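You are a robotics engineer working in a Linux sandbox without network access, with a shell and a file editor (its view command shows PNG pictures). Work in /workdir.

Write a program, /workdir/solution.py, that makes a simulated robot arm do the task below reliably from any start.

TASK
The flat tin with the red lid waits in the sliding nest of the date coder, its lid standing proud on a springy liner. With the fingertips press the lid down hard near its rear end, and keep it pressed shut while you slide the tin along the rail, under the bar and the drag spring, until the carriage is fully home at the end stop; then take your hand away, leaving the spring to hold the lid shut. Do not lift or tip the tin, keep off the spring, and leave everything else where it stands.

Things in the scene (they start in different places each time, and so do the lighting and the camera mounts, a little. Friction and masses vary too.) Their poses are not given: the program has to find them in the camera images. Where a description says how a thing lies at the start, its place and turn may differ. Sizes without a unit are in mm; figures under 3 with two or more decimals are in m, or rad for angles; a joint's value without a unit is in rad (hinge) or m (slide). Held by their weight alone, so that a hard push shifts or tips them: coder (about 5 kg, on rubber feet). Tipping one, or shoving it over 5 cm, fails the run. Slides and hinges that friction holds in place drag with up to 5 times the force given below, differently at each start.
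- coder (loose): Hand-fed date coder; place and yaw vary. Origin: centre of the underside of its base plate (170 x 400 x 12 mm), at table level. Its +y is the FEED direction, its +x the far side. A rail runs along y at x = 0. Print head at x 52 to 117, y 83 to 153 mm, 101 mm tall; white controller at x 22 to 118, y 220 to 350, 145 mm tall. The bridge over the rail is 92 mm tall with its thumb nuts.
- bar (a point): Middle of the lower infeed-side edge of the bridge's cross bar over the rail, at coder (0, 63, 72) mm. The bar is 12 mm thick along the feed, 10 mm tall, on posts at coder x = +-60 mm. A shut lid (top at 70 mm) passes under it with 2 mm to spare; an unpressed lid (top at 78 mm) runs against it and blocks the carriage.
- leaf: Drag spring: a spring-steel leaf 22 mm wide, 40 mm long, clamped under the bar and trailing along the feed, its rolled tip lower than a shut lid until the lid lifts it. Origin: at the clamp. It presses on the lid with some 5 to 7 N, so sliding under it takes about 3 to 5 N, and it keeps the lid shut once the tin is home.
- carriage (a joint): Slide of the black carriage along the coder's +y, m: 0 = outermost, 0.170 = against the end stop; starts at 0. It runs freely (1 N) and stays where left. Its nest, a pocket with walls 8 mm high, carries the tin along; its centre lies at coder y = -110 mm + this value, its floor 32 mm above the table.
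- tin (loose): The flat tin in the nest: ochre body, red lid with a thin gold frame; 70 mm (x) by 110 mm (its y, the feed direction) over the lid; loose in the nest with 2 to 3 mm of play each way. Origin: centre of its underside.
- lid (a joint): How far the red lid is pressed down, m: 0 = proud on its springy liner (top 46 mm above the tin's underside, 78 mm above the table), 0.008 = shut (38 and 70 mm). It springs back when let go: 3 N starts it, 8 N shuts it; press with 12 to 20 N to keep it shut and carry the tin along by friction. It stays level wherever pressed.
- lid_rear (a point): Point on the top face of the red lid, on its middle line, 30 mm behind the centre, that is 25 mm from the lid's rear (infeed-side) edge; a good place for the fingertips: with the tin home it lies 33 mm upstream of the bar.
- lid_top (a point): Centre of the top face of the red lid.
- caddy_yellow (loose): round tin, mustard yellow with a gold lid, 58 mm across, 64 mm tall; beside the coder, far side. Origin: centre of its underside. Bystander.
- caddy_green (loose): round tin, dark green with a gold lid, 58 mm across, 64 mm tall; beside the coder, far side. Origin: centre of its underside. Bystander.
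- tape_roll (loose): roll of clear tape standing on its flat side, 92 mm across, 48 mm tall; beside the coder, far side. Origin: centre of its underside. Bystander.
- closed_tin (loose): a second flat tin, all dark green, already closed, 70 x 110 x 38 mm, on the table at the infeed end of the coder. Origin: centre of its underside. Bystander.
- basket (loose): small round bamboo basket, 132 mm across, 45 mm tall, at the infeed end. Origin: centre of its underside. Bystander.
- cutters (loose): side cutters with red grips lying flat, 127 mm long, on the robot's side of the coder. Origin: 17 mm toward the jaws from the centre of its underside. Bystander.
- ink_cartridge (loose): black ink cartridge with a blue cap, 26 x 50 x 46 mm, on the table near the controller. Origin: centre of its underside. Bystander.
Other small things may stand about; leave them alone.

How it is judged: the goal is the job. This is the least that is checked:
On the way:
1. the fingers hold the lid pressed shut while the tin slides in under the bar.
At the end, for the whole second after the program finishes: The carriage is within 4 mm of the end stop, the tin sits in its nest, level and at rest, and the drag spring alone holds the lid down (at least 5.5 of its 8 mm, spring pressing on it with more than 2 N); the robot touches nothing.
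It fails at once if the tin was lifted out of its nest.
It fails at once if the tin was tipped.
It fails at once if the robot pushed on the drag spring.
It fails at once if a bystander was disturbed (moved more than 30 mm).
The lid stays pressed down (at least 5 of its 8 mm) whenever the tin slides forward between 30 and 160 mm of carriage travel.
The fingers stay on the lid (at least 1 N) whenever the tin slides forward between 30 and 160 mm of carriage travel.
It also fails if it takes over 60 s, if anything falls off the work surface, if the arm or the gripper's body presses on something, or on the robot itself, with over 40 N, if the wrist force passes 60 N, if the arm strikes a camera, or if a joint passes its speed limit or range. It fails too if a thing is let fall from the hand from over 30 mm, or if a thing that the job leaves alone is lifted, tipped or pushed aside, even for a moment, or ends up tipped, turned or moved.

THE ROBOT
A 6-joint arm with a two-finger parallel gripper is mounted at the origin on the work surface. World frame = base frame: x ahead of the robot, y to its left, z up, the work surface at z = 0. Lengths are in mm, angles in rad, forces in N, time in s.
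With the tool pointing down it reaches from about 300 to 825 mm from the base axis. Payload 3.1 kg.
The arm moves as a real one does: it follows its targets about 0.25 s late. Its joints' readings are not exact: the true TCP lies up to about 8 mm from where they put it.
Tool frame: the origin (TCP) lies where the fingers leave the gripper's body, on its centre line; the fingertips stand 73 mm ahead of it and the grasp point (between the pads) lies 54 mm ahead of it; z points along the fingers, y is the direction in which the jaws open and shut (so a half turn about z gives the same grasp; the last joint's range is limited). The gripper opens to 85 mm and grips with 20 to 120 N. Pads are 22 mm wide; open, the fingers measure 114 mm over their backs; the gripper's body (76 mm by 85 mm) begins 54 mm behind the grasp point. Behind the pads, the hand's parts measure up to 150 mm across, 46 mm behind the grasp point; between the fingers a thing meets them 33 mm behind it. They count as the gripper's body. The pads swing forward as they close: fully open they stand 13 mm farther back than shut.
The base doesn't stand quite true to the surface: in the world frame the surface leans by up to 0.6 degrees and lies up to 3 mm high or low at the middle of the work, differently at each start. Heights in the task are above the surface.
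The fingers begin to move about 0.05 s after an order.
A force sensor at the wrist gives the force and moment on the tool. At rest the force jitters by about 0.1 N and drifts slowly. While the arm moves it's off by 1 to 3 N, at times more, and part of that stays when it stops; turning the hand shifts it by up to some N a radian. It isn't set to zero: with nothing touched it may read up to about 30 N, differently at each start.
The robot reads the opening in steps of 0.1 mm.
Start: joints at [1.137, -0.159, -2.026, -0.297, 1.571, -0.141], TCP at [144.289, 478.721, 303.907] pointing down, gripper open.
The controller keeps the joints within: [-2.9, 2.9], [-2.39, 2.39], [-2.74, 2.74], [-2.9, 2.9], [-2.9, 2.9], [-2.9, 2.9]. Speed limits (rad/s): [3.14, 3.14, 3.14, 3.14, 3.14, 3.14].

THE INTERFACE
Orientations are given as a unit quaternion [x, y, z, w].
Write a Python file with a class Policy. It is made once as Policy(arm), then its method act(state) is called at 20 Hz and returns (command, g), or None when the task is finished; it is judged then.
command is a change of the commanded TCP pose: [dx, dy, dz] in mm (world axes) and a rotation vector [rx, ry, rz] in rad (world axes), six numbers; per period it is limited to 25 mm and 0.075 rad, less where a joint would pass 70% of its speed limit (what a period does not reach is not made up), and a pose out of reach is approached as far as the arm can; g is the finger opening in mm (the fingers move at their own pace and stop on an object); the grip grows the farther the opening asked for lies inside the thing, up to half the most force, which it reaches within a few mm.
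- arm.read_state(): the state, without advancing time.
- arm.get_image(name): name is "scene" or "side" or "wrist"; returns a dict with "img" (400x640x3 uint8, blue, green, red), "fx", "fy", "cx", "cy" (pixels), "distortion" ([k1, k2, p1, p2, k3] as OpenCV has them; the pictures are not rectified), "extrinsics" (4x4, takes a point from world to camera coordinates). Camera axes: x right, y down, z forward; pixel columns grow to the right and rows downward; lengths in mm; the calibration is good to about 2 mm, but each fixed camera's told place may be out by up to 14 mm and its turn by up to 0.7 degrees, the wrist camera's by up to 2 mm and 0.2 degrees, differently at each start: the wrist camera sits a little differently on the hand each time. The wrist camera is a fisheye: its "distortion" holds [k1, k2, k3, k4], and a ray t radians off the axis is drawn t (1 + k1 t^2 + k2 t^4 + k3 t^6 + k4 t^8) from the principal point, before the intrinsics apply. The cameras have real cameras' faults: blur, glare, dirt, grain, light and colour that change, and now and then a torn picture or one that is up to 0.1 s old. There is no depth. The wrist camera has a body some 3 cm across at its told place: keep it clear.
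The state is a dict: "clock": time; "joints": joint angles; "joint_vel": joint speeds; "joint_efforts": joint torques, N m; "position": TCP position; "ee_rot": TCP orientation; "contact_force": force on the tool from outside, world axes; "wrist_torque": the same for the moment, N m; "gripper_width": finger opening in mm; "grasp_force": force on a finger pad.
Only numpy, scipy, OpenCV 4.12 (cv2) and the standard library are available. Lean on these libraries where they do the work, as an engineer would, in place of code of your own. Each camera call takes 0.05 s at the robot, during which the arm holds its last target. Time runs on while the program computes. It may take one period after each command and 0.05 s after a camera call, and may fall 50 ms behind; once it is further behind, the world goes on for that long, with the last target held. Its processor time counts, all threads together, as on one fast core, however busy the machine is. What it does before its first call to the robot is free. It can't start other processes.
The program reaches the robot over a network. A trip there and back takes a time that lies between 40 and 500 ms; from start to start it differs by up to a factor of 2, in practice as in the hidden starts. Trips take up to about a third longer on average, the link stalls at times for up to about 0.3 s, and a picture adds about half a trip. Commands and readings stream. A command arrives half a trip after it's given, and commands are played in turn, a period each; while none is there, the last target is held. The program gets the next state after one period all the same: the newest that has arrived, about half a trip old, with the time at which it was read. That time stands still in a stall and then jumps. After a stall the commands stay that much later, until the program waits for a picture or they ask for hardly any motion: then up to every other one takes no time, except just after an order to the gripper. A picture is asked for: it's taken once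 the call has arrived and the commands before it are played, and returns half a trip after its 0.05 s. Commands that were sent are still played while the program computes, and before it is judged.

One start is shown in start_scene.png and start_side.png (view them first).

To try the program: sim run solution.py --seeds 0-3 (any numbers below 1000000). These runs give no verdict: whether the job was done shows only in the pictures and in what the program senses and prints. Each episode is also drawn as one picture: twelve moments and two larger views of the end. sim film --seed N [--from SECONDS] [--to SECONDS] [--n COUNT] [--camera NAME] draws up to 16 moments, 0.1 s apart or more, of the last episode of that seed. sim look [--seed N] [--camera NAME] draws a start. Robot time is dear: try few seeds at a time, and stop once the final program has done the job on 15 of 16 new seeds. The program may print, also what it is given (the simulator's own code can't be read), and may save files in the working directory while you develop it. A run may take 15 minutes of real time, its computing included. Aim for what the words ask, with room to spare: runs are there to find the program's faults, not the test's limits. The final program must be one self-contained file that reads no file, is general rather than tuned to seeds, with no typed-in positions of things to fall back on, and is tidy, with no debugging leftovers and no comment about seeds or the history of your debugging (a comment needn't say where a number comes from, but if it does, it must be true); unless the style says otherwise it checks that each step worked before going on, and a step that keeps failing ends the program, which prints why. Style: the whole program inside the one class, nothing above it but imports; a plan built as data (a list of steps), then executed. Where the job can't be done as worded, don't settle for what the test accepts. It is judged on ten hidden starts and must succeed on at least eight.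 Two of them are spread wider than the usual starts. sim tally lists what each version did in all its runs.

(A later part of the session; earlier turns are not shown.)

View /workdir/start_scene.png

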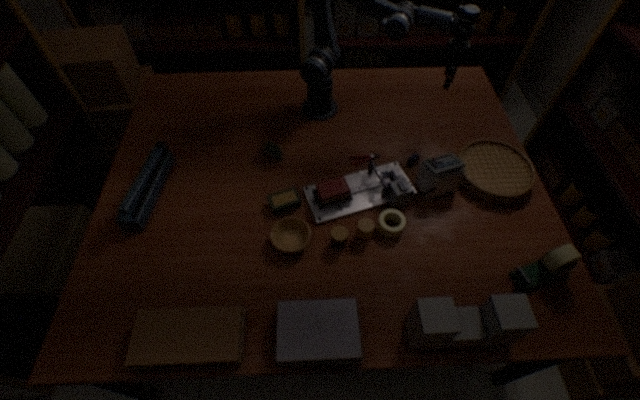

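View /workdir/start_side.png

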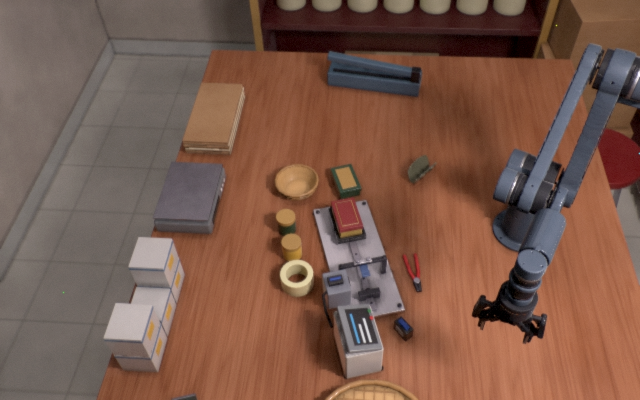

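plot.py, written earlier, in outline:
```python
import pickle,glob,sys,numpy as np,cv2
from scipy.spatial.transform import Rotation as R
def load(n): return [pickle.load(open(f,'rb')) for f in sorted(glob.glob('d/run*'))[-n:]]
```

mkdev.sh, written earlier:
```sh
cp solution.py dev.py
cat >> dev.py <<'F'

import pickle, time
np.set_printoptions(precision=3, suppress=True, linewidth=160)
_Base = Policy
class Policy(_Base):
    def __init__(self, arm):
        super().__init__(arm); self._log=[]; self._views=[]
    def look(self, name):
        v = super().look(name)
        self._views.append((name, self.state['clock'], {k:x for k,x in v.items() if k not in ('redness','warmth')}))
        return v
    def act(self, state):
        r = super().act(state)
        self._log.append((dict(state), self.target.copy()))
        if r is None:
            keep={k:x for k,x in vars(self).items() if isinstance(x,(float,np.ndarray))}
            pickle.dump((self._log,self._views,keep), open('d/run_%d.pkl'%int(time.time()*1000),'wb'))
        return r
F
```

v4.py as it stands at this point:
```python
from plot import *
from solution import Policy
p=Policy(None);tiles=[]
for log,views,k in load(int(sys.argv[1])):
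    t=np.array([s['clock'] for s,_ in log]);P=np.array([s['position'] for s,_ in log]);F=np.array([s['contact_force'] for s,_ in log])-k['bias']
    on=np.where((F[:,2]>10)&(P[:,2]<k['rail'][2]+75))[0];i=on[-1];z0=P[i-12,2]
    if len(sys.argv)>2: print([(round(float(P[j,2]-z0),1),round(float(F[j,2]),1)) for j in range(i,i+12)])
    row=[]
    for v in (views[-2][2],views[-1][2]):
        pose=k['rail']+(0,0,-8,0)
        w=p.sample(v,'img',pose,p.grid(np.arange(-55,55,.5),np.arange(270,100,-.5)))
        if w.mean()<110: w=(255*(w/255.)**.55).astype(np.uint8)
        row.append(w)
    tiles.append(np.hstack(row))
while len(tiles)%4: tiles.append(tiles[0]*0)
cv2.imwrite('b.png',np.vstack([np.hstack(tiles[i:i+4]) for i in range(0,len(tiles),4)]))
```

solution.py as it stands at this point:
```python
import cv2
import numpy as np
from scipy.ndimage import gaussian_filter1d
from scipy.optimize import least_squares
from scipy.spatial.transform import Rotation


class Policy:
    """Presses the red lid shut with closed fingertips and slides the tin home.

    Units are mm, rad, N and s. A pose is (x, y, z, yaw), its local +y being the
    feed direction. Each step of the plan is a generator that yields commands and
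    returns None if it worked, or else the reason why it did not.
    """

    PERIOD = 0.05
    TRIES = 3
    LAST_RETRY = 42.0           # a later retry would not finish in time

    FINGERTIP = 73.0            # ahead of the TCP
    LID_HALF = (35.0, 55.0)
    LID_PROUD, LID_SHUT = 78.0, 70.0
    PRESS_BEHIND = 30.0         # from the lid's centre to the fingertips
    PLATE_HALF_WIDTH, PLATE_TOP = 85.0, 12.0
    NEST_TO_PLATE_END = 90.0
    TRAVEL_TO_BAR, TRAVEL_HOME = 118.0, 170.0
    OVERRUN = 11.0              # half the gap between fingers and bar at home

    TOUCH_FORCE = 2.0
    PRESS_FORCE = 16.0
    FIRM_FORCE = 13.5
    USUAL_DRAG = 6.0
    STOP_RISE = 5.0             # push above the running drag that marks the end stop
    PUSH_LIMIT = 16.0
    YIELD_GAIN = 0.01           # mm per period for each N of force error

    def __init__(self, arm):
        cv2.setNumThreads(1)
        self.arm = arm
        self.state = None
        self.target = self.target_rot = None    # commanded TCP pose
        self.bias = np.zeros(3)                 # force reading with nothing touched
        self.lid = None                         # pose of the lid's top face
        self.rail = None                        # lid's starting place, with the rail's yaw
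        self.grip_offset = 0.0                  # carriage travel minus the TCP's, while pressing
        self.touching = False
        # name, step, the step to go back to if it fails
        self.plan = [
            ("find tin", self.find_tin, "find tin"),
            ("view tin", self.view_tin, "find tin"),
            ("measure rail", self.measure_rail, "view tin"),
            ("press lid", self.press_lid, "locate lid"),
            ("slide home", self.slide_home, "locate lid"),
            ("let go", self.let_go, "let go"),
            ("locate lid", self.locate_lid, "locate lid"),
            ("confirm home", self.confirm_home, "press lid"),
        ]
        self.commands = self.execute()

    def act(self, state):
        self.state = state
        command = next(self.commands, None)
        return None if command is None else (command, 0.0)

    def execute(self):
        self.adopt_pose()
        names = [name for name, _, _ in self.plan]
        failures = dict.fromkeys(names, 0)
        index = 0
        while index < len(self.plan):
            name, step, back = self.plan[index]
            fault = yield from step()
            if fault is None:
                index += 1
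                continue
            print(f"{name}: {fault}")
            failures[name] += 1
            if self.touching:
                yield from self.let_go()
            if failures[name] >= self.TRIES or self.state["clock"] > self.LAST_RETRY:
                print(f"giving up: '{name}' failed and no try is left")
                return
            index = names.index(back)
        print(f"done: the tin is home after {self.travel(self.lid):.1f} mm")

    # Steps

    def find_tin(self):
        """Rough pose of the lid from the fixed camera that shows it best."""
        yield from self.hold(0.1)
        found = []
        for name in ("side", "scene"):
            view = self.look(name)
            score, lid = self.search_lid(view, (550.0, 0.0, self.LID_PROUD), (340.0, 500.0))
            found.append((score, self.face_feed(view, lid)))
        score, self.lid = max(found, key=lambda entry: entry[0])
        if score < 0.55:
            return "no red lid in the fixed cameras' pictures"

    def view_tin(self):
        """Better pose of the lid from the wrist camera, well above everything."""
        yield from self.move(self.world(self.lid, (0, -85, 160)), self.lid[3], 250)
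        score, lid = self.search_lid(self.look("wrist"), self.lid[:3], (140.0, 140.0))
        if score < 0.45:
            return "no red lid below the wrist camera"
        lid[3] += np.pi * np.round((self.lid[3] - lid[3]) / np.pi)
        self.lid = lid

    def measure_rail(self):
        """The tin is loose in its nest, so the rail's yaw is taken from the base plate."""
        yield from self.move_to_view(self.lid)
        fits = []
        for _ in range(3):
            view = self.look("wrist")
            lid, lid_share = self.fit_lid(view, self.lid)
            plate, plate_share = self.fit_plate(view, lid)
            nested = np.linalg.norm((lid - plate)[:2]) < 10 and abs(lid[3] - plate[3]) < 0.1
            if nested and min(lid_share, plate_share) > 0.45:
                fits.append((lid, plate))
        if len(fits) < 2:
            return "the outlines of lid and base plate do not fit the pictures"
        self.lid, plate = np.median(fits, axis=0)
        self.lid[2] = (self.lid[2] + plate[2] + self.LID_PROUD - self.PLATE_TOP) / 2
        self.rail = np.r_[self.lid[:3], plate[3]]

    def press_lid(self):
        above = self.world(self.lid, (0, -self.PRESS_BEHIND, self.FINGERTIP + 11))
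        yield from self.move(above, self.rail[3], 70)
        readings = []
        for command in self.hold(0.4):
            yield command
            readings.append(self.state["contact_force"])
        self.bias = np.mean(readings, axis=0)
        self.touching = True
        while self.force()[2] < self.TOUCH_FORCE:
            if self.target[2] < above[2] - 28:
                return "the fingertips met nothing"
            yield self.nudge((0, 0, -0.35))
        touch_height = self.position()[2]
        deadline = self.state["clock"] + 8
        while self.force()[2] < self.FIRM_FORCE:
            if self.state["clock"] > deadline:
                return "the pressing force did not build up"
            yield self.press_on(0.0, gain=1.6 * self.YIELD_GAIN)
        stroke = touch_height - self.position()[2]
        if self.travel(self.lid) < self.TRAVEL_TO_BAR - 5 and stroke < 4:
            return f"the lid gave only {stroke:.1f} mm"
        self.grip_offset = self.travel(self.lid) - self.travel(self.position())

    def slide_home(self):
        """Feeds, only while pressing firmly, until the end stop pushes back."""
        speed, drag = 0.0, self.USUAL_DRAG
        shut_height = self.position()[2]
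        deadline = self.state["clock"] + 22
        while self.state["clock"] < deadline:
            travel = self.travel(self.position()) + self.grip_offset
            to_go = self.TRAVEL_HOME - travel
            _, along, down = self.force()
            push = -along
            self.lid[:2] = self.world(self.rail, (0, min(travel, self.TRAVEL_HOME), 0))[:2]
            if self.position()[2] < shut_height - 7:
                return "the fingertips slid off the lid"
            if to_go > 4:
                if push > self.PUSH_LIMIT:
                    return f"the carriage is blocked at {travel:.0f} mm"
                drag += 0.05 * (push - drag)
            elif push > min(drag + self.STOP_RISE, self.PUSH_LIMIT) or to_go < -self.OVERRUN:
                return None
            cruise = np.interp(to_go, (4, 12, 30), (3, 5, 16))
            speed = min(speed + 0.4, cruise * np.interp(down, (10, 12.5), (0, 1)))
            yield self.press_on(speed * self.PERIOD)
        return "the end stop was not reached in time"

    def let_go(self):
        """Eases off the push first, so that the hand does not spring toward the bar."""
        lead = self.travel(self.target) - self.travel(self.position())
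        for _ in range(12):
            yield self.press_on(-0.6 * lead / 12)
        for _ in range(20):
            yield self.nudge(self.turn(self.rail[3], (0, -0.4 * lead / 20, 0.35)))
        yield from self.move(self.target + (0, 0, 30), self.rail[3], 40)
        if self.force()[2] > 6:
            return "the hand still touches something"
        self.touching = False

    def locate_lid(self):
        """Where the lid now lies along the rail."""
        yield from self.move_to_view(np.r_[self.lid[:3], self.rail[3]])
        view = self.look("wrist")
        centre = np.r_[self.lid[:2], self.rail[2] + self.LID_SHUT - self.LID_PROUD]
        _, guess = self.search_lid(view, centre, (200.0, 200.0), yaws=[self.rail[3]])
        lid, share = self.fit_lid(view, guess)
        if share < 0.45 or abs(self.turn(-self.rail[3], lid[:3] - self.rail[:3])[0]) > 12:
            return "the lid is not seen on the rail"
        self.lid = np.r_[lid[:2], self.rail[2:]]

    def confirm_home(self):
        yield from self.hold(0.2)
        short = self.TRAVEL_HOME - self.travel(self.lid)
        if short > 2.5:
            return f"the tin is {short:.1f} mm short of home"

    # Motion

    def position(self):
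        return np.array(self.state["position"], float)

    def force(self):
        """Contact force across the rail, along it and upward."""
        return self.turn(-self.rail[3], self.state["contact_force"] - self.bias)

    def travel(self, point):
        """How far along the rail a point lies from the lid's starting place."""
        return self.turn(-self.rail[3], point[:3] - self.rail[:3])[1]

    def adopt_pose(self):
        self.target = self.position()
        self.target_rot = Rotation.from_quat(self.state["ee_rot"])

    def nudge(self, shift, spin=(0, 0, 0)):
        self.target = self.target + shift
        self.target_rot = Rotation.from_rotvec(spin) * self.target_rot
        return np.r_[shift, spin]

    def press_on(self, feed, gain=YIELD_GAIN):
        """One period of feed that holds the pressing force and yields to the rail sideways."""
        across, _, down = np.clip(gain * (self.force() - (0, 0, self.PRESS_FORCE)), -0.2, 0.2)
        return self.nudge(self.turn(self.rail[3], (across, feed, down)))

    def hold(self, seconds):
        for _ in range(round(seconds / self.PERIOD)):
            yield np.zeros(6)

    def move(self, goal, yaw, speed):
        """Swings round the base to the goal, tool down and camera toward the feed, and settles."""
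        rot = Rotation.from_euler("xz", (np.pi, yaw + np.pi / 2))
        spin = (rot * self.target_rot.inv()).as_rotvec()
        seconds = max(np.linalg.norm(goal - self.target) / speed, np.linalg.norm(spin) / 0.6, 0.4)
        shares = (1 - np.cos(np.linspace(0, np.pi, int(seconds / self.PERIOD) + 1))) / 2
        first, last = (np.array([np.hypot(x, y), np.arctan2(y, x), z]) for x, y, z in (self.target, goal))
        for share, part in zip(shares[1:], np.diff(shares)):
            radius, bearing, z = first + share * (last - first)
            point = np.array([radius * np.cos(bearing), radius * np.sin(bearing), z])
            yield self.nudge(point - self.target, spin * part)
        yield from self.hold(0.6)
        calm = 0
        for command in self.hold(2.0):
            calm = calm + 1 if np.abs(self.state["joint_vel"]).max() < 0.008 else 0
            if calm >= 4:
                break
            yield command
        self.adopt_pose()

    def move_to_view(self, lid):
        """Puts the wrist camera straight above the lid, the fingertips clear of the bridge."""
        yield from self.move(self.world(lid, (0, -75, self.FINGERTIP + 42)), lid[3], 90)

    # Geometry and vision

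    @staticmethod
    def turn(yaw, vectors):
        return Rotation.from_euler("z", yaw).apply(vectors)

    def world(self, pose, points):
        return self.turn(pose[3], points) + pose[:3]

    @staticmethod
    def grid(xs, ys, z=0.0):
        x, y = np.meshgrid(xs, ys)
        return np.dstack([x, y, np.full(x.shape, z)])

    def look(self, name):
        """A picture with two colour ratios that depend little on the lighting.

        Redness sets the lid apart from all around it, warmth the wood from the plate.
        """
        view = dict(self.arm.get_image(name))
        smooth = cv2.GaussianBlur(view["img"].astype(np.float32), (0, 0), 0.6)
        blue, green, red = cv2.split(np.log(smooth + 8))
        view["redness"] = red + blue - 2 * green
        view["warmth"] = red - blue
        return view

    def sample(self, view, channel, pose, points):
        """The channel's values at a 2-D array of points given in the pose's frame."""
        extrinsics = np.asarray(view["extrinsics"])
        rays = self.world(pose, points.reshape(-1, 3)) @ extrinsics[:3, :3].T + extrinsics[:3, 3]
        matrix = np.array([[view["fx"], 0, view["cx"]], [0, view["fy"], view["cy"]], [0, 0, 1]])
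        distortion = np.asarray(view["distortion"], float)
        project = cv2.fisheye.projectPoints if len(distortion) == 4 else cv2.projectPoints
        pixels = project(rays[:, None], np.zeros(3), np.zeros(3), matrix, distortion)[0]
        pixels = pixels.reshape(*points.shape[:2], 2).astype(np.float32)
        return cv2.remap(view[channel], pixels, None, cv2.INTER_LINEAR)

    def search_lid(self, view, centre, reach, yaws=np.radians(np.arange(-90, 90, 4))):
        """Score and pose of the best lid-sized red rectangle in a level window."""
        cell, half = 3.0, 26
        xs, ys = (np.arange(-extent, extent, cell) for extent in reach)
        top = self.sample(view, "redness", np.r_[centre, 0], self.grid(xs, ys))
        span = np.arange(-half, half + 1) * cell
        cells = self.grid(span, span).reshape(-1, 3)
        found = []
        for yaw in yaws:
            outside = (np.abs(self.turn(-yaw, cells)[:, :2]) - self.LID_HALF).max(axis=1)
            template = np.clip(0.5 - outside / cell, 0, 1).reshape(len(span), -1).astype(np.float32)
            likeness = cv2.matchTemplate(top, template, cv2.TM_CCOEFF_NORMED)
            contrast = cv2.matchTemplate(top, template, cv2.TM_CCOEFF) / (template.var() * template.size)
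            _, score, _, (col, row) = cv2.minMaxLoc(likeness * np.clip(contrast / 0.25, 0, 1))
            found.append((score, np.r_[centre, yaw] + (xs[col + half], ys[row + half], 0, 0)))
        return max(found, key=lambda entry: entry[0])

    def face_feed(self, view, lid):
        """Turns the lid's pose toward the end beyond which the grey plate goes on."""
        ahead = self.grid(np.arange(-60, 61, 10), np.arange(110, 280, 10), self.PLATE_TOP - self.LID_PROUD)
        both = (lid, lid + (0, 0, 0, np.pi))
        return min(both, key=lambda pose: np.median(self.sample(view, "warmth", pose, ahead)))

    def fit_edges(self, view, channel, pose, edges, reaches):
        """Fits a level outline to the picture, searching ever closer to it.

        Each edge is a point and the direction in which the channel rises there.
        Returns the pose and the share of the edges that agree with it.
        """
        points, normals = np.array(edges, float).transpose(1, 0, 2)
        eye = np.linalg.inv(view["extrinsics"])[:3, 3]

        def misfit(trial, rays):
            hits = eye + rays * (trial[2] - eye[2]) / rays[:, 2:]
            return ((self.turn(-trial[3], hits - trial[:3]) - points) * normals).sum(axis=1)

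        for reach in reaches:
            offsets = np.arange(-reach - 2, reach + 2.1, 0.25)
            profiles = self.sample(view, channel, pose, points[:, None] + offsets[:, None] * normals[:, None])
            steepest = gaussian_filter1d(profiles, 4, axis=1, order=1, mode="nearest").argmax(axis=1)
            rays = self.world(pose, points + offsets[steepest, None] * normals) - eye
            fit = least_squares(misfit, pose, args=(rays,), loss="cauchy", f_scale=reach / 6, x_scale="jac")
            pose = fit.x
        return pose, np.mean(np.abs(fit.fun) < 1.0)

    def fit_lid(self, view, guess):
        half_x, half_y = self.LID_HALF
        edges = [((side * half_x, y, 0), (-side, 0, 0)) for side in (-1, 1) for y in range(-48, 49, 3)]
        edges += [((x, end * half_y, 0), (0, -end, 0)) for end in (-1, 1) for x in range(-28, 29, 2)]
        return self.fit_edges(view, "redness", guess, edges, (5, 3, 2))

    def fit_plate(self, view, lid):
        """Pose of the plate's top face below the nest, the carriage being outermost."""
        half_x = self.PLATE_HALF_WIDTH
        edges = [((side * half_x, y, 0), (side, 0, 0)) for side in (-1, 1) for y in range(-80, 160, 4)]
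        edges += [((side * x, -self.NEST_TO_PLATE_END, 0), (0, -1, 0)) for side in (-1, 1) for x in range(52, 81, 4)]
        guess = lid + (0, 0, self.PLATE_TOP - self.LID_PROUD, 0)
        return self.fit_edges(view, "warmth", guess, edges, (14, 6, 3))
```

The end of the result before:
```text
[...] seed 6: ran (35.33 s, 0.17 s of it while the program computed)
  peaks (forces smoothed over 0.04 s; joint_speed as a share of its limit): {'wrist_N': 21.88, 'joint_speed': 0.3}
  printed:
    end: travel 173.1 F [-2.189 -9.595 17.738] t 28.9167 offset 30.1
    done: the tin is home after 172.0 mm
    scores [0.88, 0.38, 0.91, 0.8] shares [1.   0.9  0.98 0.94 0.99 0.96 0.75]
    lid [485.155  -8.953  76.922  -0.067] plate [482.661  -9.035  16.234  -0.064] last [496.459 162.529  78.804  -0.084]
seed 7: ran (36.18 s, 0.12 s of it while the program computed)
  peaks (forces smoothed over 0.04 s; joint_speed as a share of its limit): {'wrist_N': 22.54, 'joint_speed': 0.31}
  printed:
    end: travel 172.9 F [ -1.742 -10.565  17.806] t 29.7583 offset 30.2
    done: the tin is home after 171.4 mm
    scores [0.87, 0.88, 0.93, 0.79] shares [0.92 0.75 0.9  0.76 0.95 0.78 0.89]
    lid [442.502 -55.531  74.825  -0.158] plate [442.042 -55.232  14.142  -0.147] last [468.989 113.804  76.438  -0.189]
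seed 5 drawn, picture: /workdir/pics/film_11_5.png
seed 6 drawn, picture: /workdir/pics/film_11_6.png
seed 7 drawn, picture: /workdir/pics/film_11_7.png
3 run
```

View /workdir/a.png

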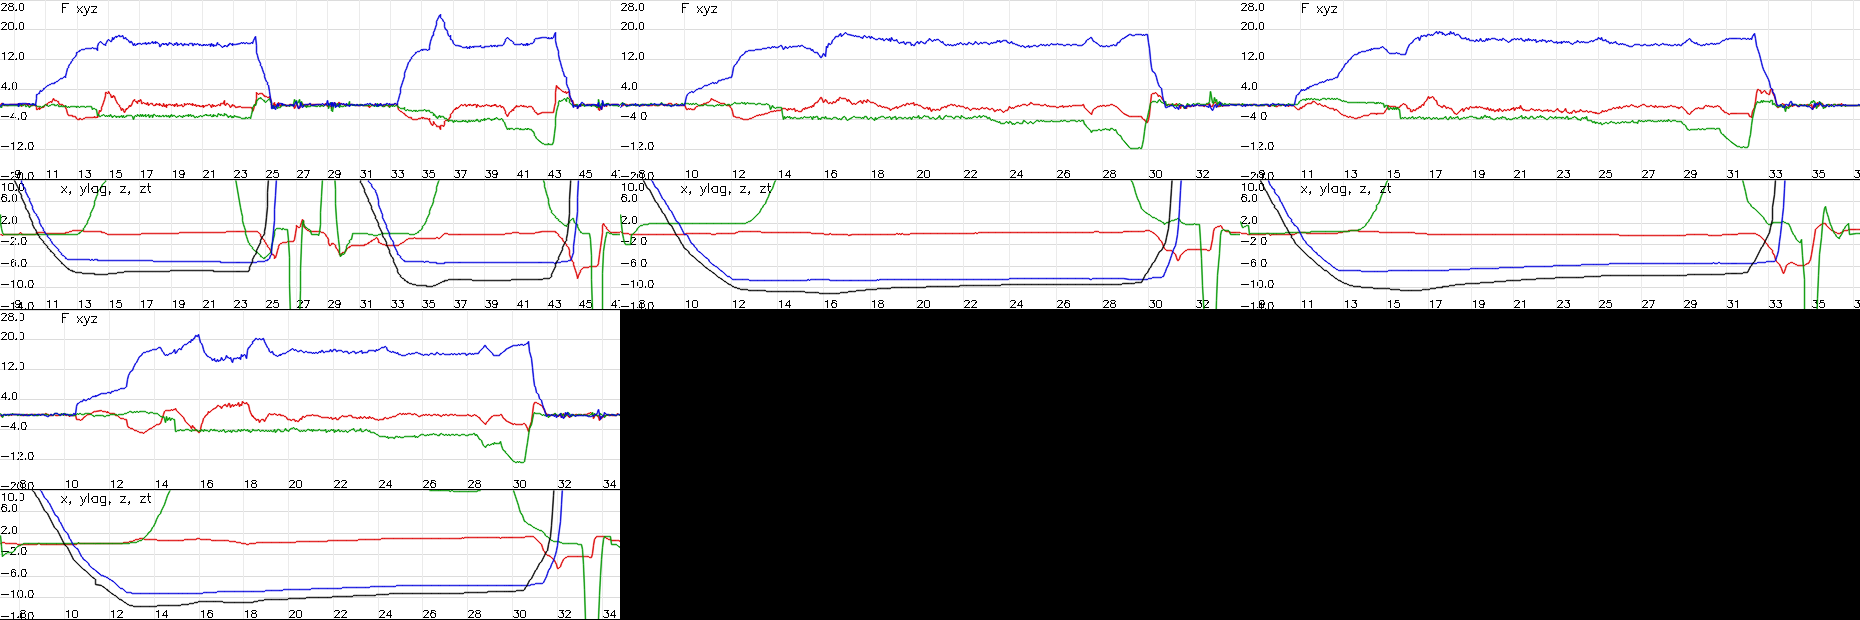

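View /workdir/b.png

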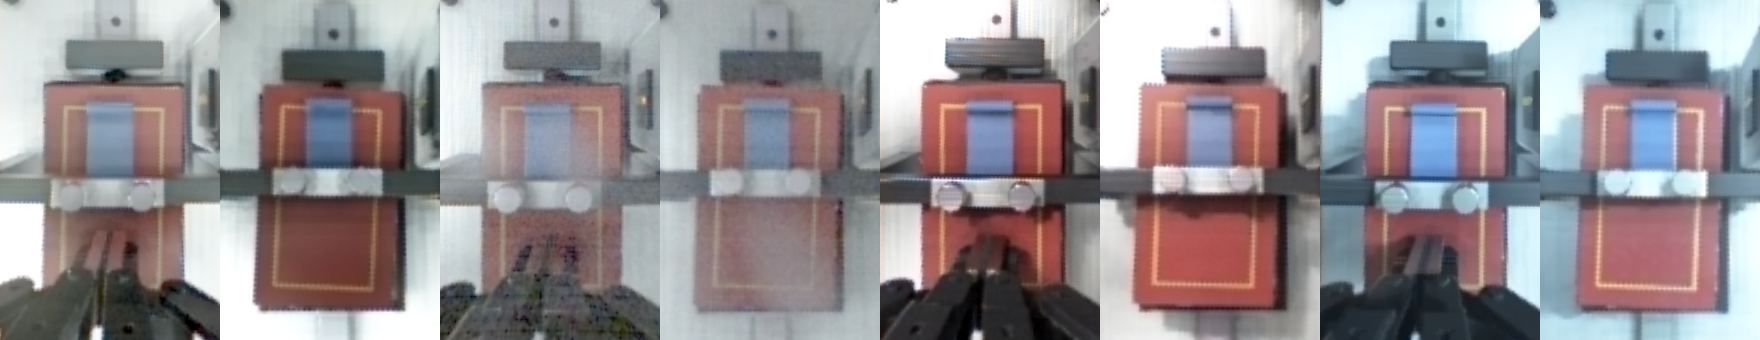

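```bash
cd /workdir; cat > t1.py <<'E'
from plot import *
from solution import Policy
class A:
    def get_image(s,n): return s.im
a=A();p=Policy(a);bad=[]
for log,views,k in load(int(sys.argv[1])):
    out=[]
    for n,t,im in views[:2]:
        a.im=im;v=p.look('');sc,l=p.search_lid(v,(550.,0,78),(340.,500.));l=p.face_feed(v,l)
        ah=p.grid(np.arange(-60,61,10),np.arange(110,280,10),-66)
        m=[np.median(p.sample(v,'warmth',l+(0,0,0,d),ah)) for d in (0,np.pi)]
        out.append('%s %.2f err %s margin %.2f'%(n,sc,l-k['rail'],m[1]-m[0]))
        if sc<.7: bad.append(im['img'])
    print(k['rail'],*out,sep=' | ')
if bad: cv2.imwrite('b.png',np.hstack(bad[:3]))
E
python3 t1.py 7
```

View /workdir/b.png

```text
[639.48  55.74  75.34   0.28] | side 0.89 err [-6.48 -0.74  2.66 -0.03] margin 0.69 | scene 0.90 err [23.52 -9.74  2.66 -0.03] margin 0.51
[434.2  -41.57  72.53   0.06] | side 0.84 err [ 0.8  -8.43  5.47 -0.03] margin 0.67 | scene 0.88 err [ 15.8  -11.43   5.47  -0.03] margin 0.63
[470.81 -13.79  74.03  -0.24] | side 0.88 err [24.19 23.79  3.97 -0.01] margin 0.71 | scene 0.92 err [ 9.19  5.79  3.97 -0.01] margin 0.71
[592.52  -1.07  75.89  -0.24] | side 0.79 err [ 1.48  5.07  2.11 -0.  ] margin 0.71 | scene 0.67 err [-55.52 185.07   2.11   3.07] margin 0.19
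[485.16  -9.1   79.58  -0.06] | side 0.88 err [ 3.84  1.1  -1.58 -0.04] margin 0.72 | scene 0.38 err [-74.16 169.1   -1.58   3.1 ] margin 0.06
[594.16 -27.58  73.88  -0.12] | side 0.87 err [5.84 7.58 4.12 0.02] margin 0.64 | scene 0.89 err [  5.84 -19.42   4.12   0.02] margin 0.70
[442.53 -55.56  77.52  -0.15] | side 0.87 err [10.47  8.56  0.48 -0.03] margin 0.61 | scene 0.88 err [-7.53  2.56  0.48 -0.03] margin 0.71
```

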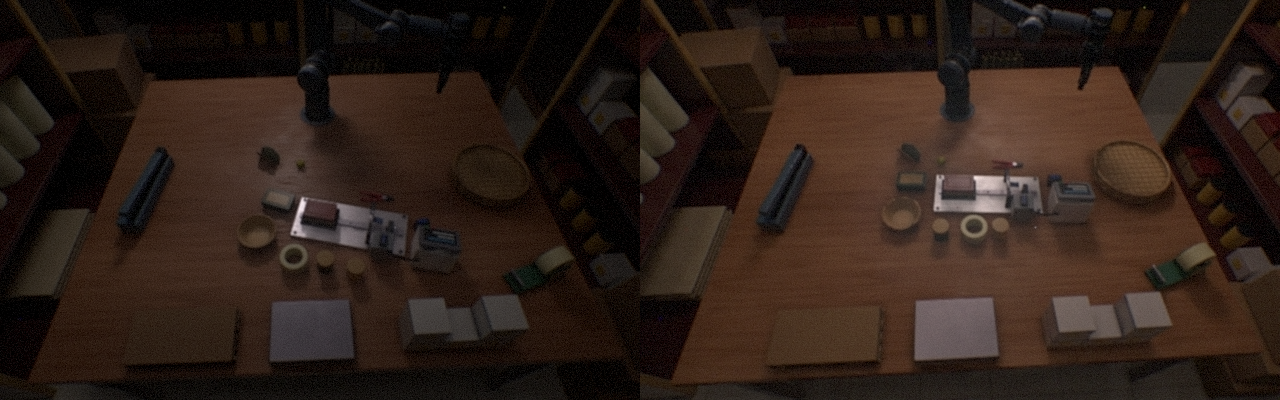

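```bash
cd /workdir; python3 - <<'E'
s=open('solution.py').read()
def rep(a,b):
    global s
    assert s.count(a)==1,a
    s=s.replace(a,b)
def between(a,b,new):
    global s
    s=s[:s.index(a)]+new+s[s.index(b):]
rep("import gaussian_filter1d","import gaussian_filter1d, maximum_filter")
rep("        self.lid = None  ","        self.candidates = []                    # (merit, pose) of what may be the lid\n        self.lid = None  ")
rep('self.measure_rail, "view tin"','self.measure_rail, "find tin"')
between("    def find_tin","    def view_tin",'''    def find_tin(self):
        """Rough pose of the likeliest lid in the fixed cameras that has not been tried."""
        yield from self.hold(0.1)
        if not self.candidates:
            for name in ("side", "scene"):
                view = self.look(name)
                for score, lid in self.search_lid(view, (550.0, 0.0, self.LID_PROUD), (340.0, 500.0)):
                    evidence, lid = self.face_feed(view, lid)
                    merit = score + min(evidence, 0.5)
                    if merit > 0.7:
                        self.candidates.append((merit, lid))
            self.candidates.sort(key=lambda entry: entry[0])
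        if not self.candidates:
            return "no red lid in the fixed cameras' pictures"
        _, self.lid = self.candidates.pop()

''')
rep("(140.0, 140.0))","(140.0, 140.0))[0]")
rep("yaws=[self.rail[3]])","yaws=[self.rail[3]])[0]")
between("    def let_go","    def locate_lid",'''    def let_go(self):
        """Eases off the push first, so that the hand does not spring toward the bar.

        A little push is left, lest the fingertips draw the carriage back.
        """
        across, lead, _ = self.turn(-self.rail[3], self.target - self.position())
        for _ in range(12):
            yield self.press_on(-0.5 * lead / 12)
        for _ in range(20):
            yield self.nudge(self.turn(self.rail[3], (-across / 20, -0.3 * lead / 20, 0.35)))
        yield from self.move(self.target + (0, 0, 30), self.rail[3], 40)
        if self.force()[2] > 6:
            return "the hand still touches something"
        self.touching = False

''')
rep('"""Score and pose of the best lid-sized red rectangle in a level window."""','"""Scores and poses of the best lid-sized red rectangles in a level window, best first."""')
rep("""        found = []
        for yaw in yaws:""","""        scores = []
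        for yaw in yaws:""")
between("            _, score, _, (col, row)","    def fit_edges",'''            scores.append(likeness * np.clip(contrast / 0.25, 0, 1))
        best, which = np.max(scores, axis=0), np.argmax(scores, axis=0)
        peaks = np.argwhere(best == maximum_filter(best, size=2 * half))
        found = [(best[row, col], np.r_[centre, 0] + (xs[col + half], ys[row + half], 0, yaws[which[row, col]]))
                 for row, col in peaks]
        return sorted(found, key=lambda entry: -entry[0])[:4]

    def face_feed(self, view, lid):
        """How clearly the grey plate goes on beyond one end of the lid, and the pose facing it."""
        beyond = self.grid(np.arange(-60, 61, 10), np.arange(110, 280, 10), self.PLATE_TOP - self.LID_PROUD)
        reverse = lid + (0, 0, 0, np.pi)
        ahead, behind = (np.median(self.sample(view, "warmth", pose, beyond)) for pose in (lid, reverse))
        return abs(ahead - behind), lid if ahead < behind else reverse

''')
open('solution.py','w').write(s)
E
sed -i 's/round(r\[0\],2)/round(float(r[0][0]),2)/' mkdev.sh
cat > t1.py <<'E'
from plot import *
from solution import Policy
class A:
    def get_image(s,n): return s.im
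a=A();p=Policy(a)
for log,views,k in load(int(sys.argv[1])):
    out=[]
    for n,t,im in views[:2]:
        a.im=im;v=p.look('');out.append('|| '+n)
        for sc,l in p.search_lid(v,(550.,0,78),(340.,500.)):
            e,l=p.face_feed(v,l);ok=np.linalg.norm((l-k['rail'])[:2])<45 and abs(l[3]-k['rail'][3])<.3
            out.append('%s%.2f+%.2f'%('*'*int(ok),sc,e))
    print(k['rail'],*out)
E
python3 t1.py 7
```

```text
[639.48  55.74  75.34   0.28] || side *0.89+0.69 0.54+0.05 0.23+0.68 0.23+0.70 || scene *0.90+0.51 0.47+0.26 0.23+0.63 0.17+0.02
[434.2  -41.57  72.53   0.06] || side *0.84+0.67 0.46+0.05 0.20+0.03 0.19+0.15 || scene *0.88+0.63 0.72+0.55 0.22+0.61 0.20+0.51
[470.81 -13.79  74.03  -0.24] || side *0.88+0.71 0.38+0.02 0.14+0.06 0.13+0.04 || scene *0.92+0.71 0.56+0.07 0.15+0.27 0.13+0.79
[592.52  -1.07  75.89  -0.24] || side *0.79+0.71 0.42+0.02 0.22+0.06 0.13+0.03 || scene 0.67+0.19 *0.59+0.33 0.15+0.40 0.14+0.35
[485.16  -9.1   79.58  -0.06] || side *0.88+0.72 0.44+0.07 0.18+0.01 0.14+0.49 || scene 0.38+0.06 *0.29+0.30 0.12+0.22 0.11+0.45
[594.16 -27.58  73.88  -0.12] || side *0.87+0.64 0.49+0.01 0.24+0.47 0.14+0.10 || scene *0.89+0.70 0.62+0.58 0.20+0.46 0.19+0.03
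[442.53 -55.56  77.52  -0.15] || side *0.87+0.61 0.52+0.00 0.22+0.06 0.20+0.66 || scene *0.88+0.71 0.72+0.65 0.27+0.24 0.23+0.11
```

```bash
cd /workdir; python3 - <<'E'
s=open('solution.py').read()
s=s[:s.index("    def face_feed")]+'''    def face_feed(self, view, lid):
        """How clearly the grey plate goes on beyond one end of the lid, and the pose facing it.

        The plate has to show on both sides of the rail, against the wood round about.
        """
        drop = self.PLATE_TOP - self.LID_PROUD
        span = np.arange(-300, 301, 20)
        wood = np.median(self.sample(view, "warmth", lid, self.grid(span, span, drop)))
        strips = [self.grid(side * np.arange(20, 71, 10), np.arange(70, 220, 10), drop) for side in (-1, 1)]
        found = [(wood - max(np.median(self.sample(view, "warmth", pose, strip)) for strip in strips), pose)
                 for pose in (lid, lid + (0, 0, 0, np.pi))]
        return max(found, key=lambda entry: entry[0])

'''+s[s.index("    def fit_edges"):]
open('solution.py','w').write(s)
E
python3 t1.py 7
```

```text
[639.48  55.74  75.34   0.28] || side *0.89+0.68 0.54+-0.02 0.23+-0.00 0.23+0.66 || scene *0.90+0.38 0.47+0.15 0.23+0.13 0.17+0.17
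[434.2  -41.57  72.53   0.06] || side *0.84+0.64 0.46+-0.01 0.20+0.02 0.19+-0.02 || scene *0.88+0.62 0.72+0.18 0.22+0.39 0.20+0.05
[470.81 -13.79  74.03  -0.24] || side *0.88+0.70 0.38+0.00 0.14+-0.03 0.13+0.00 || scene *0.92+0.72 0.56+0.03 0.15+-0.00 0.13+0.39
[592.52  -1.07  75.89  -0.24] || side *0.79+0.63 0.42+-0.06 0.22+-0.09 0.13+-0.00 || scene 0.67+0.03 *0.59+0.40 0.15+0.23 0.14+0.24
[485.16  -9.1   79.58  -0.06] || side *0.88+0.66 0.44+-0.05 0.18+0.01 0.14+-0.04 || scene 0.38+-0.02 *0.29+0.34 0.12+0.14 0.11+0.25
[594.16 -27.58  73.88  -0.12] || side *0.87+0.56 0.49+-0.06 0.24+-0.00 0.14+0.07 || scene *0.89+0.64 0.62+0.25 0.20+0.35 0.19+0.00
[442.53 -55.56  77.52  -0.15] || side *0.87+0.58 0.52+-0.00 0.22+-0.01 0.20+-0.01 || scene *0.88+0.71 0.72+0.07 0.27+0.12 0.23+-0.03
```

```bash
cd /workdir; sed -i "/^        self.look('wrist')$/d" mkdev.sh; sh mkdev.sh; sim run dev.py --seeds 100-107 | grep -v drawn; python3 plot.py 8 s; sed -i 's/for v in (views\[-2\]\[2\],views\[-1\]\[2\])/for v in (views[-1][2],)/; s/%4/%8/; s/i:i+4/i:i+8/; s/len(tiles),4/len(tiles),8/' v4.py; python3 v4.py 8 p
```

View /workdir/a.png

View /workdir/b.png

```text
seed 100: ran (33.82 s, 0.12 s of it while the program computed)
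  peaks (forces smoothed over 0.04 s; joint_speed as a share of its limit): {'wrist_N': 21.82, 'joint_speed': 0.28}
  printed:
    end: travel 169.3 F [-4.325 -7.176 20.759] t 27.15 offset 29.9
    done: the tin is home after 170.3 mm
    scores [0.85, 0.89, 0.94, 0.8] shares [0.74 0.99 0.78 0.97 0.79 0.99 0.83]
    lid [469.768  56.134  73.06   -0.263] plate [466.625  56.881  11.475  -0.266] last [512.899 220.918  73.433  -0.305]
seed 101: ran (36.59 s, 0.19 s of it while the program computed)
  peaks (forces smoothed over 0.04 s; joint_speed as a share of its limit): {'wrist_N': 23.11, 'joint_speed': 0.29}
  printed:
    end: travel 173.1 F [-0.029 -9.915 15.624] t 30.2083 offset 30.2
    done: the tin is home after 172.4 mm
    scores [0.89, 0.9, 0.94, 0.79] shares [0.77 0.99 0.75 0.99 0.73 1.   0.81]
    lid [ 554.34  -105.685   72.628    0.063] plate [ 554.686 -107.332    8.93     0.065] last [544.367  66.475  72.69    0.056]
seed 102: ran (37.81 s, 0.17 s of it while the program computed)
  peaks (forces smoothed over 0.04 s; joint_speed as a share of its limit): {'wrist_N': 21.37, 'joint_speed': 0.28}
  printed:
    end: travel 170.3 F [-1.318 -8.141 16.383] t 29.025 offset 30.1
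    locate lid: the lid is not seen on the rail
    locate lid: the lid is not seen on the rail
    locate lid: the lid is not seen on the rail
    giving up: 'locate lid' failed and no try is left
    scores [0.88, 0.9, 0.5, 0.28, 0.28, 0.28] shares [0.95 0.89 0.94 0.87 0.98 0.93 0.29 0.45 0.44]
    lid [ 536.599 -133.206   69.735   -0.107] plate [ 535.411 -132.757    5.953   -0.109] last [429.07   64.412  44.592  -0.1  ]
seed 103: ran (37.43 s, 0.17 s of it while the program computed)
  peaks (forces smoothed over 0.04 s; joint_speed as a share of its limit): {'wrist_N': 19.8, 'joint_speed': 0.28}
  printed:
    end: travel 174.9 F [  0.764 -10.136  15.277] t 31.25 offset 30.5
    done: the tin is home after 172.6 mm
    scores [0.87, 0.92, 0.94, 0.79] shares [0.76 0.94 0.77 0.95 0.77 0.96 0.88]
    lid [ 624.902 -116.853   69.666    0.229] plate [ 624.349 -116.501   10.33     0.221] last [585.308  51.123  71.363   0.202]
seed 104: ran (35.09 s, 0.15 s of it while the program computed)
  peaks (forces smoothed over 0.04 s; joint_speed as a share of its limit): {'wrist_N': 24.36, 'joint_speed': 0.3}
  printed:
    end: travel 172.8 F [-1.601 -8.49  17.607] t 28.7833 offset 30.1
    done: the tin is home after 170.8 mm
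    scores [0.85, 0.89, 0.93, 0.76] shares [0.85 0.97 0.87 0.97 0.86 0.99 0.66]
    lid [430.999 -95.025  72.118  -0.217] plate [430.474 -94.856  10.851  -0.213] last [467.272  71.929  73.433  -0.247]
seed 105: ran (37.47 s, 0.15 s of it while the program computed)
  peaks (forces smoothed over 0.04 s; joint_speed as a share of its limit): {'wrist_N': 22.11, 'joint_speed': 0.29}
  printed:
    end: travel 174.3 F [-1.126 -9.971 16.369] t 30.725 offset 30.2
    done: the tin is home after 173.4 mm
    scores [0.89, 0.88, 0.9, 0.78] shares [0.85 0.98 0.8  0.96 0.8  0.96 0.91]
    lid [561.577 -64.384  78.808   0.008] plate [560.64  -62.525  13.225   0.015] last [558.636 109.014  78.459  -0.021]
seed 106: ran (36.76 s, 0.13 s of it while the program computed)
  peaks (forces smoothed over 0.04 s; joint_speed as a share of its limit): {'wrist_N': 18.76, 'joint_speed': 0.29}
  printed:
    end: travel 174.6 F [  0.096 -10.647  15.812] t 30.475 offset 30.8
    done: the tin is home after 174.0 mm
    scores [0.87, 0.92, 0.92, 0.79] shares [0.9  0.9  0.96 0.9  0.9  0.9  0.72]
    lid [ 521.373 -147.02    74.74    -0.013] plate [ 519.968 -144.442   10.64    -0.01 ] last [522.424  27.023  77.758  -0.025]
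seed 107: ran (36.39 s, 0.19 s of it while the program computed)
  peaks (forces smoothed over 0.04 s; joint_speed as a share of its limit): {'wrist_N': 24.25, 'joint_speed': 0.34}
  printed:
    end: travel 174.5 F [ 0.408 -8.01  15.666] t 30.0167 offset 30.2
    done: the tin is home after 173.9 mm
    scores [0.87, 0.58, 0.94, 0.8] shares [0.77 0.83 0.77 0.84 0.78 0.81 0.78]
    lid [475.047 -37.824  70.679   0.155] plate [473.619 -36.107  16.142   0.15 ] last [449.31  134.162  73.583   0.129]
8 run
[(0.1, 10.5), (0.1, 9.6), (0.2, 8.0), (0.2, 7.7), (0.2, 7.4), (0.2, 7.1), (0.2, 6.7), (0.2, 6.4), (0.2, 6.2), (0.2, 5.9), (0.2, 5.9), (0.2, 5.3)]
[(0.1, 10.1), (0.1, 9.1), (0.2, 8.8), (0.2, 7.4), (0.2, 6.2), (0.2, 6.1), (0.2, 5.4), (0.2, 5.2), (0.3, 5.1), (0.3, 4.7), (0.3, 4.3), (0.3, 2.6)]
[(0.1, 10.3), (0.2, 9.6), (0.2, 9.1), (0.2, 8.3), (0.2, 7.6), (0.2, 7.1), (0.2, 6.3), (0.3, 5.0), (0.3, 2.5), (0.8, 0.5), (2.3, -1.0), (5.1, -0.3)]
[(0.2, 10.2), (0.3, 9.2), (0.3, 8.3), (0.3, 8.3), (0.3, 7.7), (0.3, 7.2), (0.3, 6.4), (0.4, 5.4), (0.4, 4.9), (0.5, 1.4), (1.1, -0.1), (2.6, -0.8)]
[(0.1, 10.5), (0.2, 8.7), (0.2, 7.7), (0.2, 7.7), (0.2, 7.2), (0.2, 6.9), (0.2, 6.0), (0.2, 6.0), (0.2, 5.7), (0.2, 5.7), (0.3, 4.3), (0.3, 2.7)]
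[(0.2, 10.6), (0.2, 9.5), (0.2, 9.1), (0.2, 8.4), (0.2, 8.2), (0.2, 7.4), (0.3, 6.3), (0.3, 3.7), (0.4, 2.2), (0.9, 0.1), (2.6, -0.2), (5.7, 0.5)]
[(0.2, 10.6), (0.2, 9.9), (0.2, 9.5), (0.2, 8.8), (0.2, 7.5), (0.3, 6.5), (0.3, 6.1), (0.3, 5.6), (0.3, 4.0), (0.4, 2.7), (0.5, 1.5), (1.2, 0.4)]
[(0.2, 10.4), (0.2, 9.5), (0.2, 9.2), (0.2, 8.7), (0.2, 7.9), (0.2, 7.6), (0.3, 6.7), (0.3, 6.0), (0.3, 5.3), (0.3, 4.8), (0.3, 3.5), (0.5, 1.6)]
```

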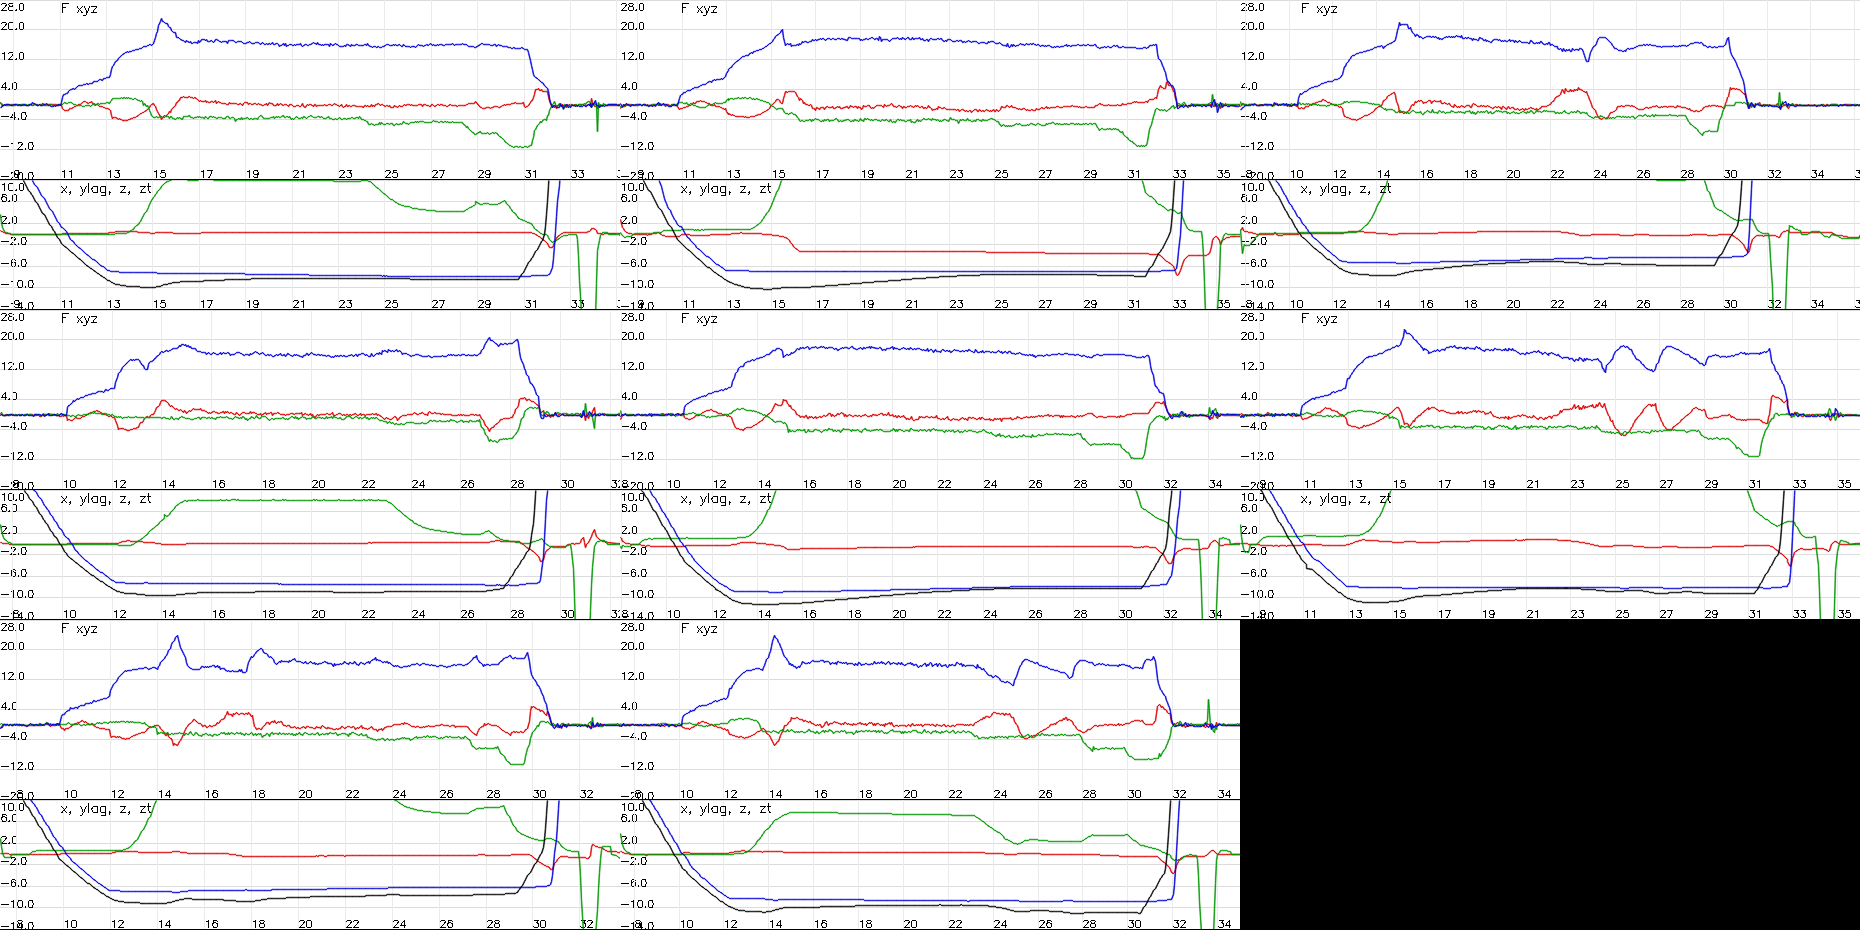

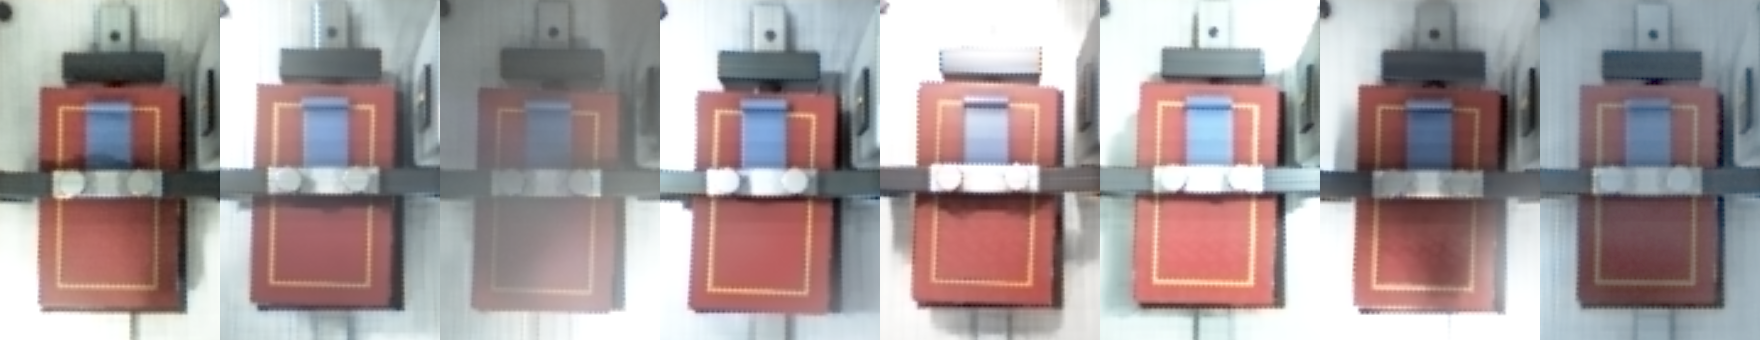

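```bash
cd /workdir; cat > v5.py <<'E'
from plot import *
from solution import Policy
class A:
    def get_image(s,n): return s.im
a=A();p=Policy(a)
log,views,k=[r for r in load(8) if len(r[1])>7][0]
r1=[];r2=[]
for i in (2,3,-1):
    a.im=views[i][2];v=p.look('');r1.append(v['img']);r2.append(cv2.cvtColor(np.clip(v['redness']*300+80,0,255).astype(np.uint8),8))
cv2.imwrite('a.png',np.vstack([np.hstack(r1),np.hstack(r2)]))
E
python3 v5.py
```

View /workdir/a.png

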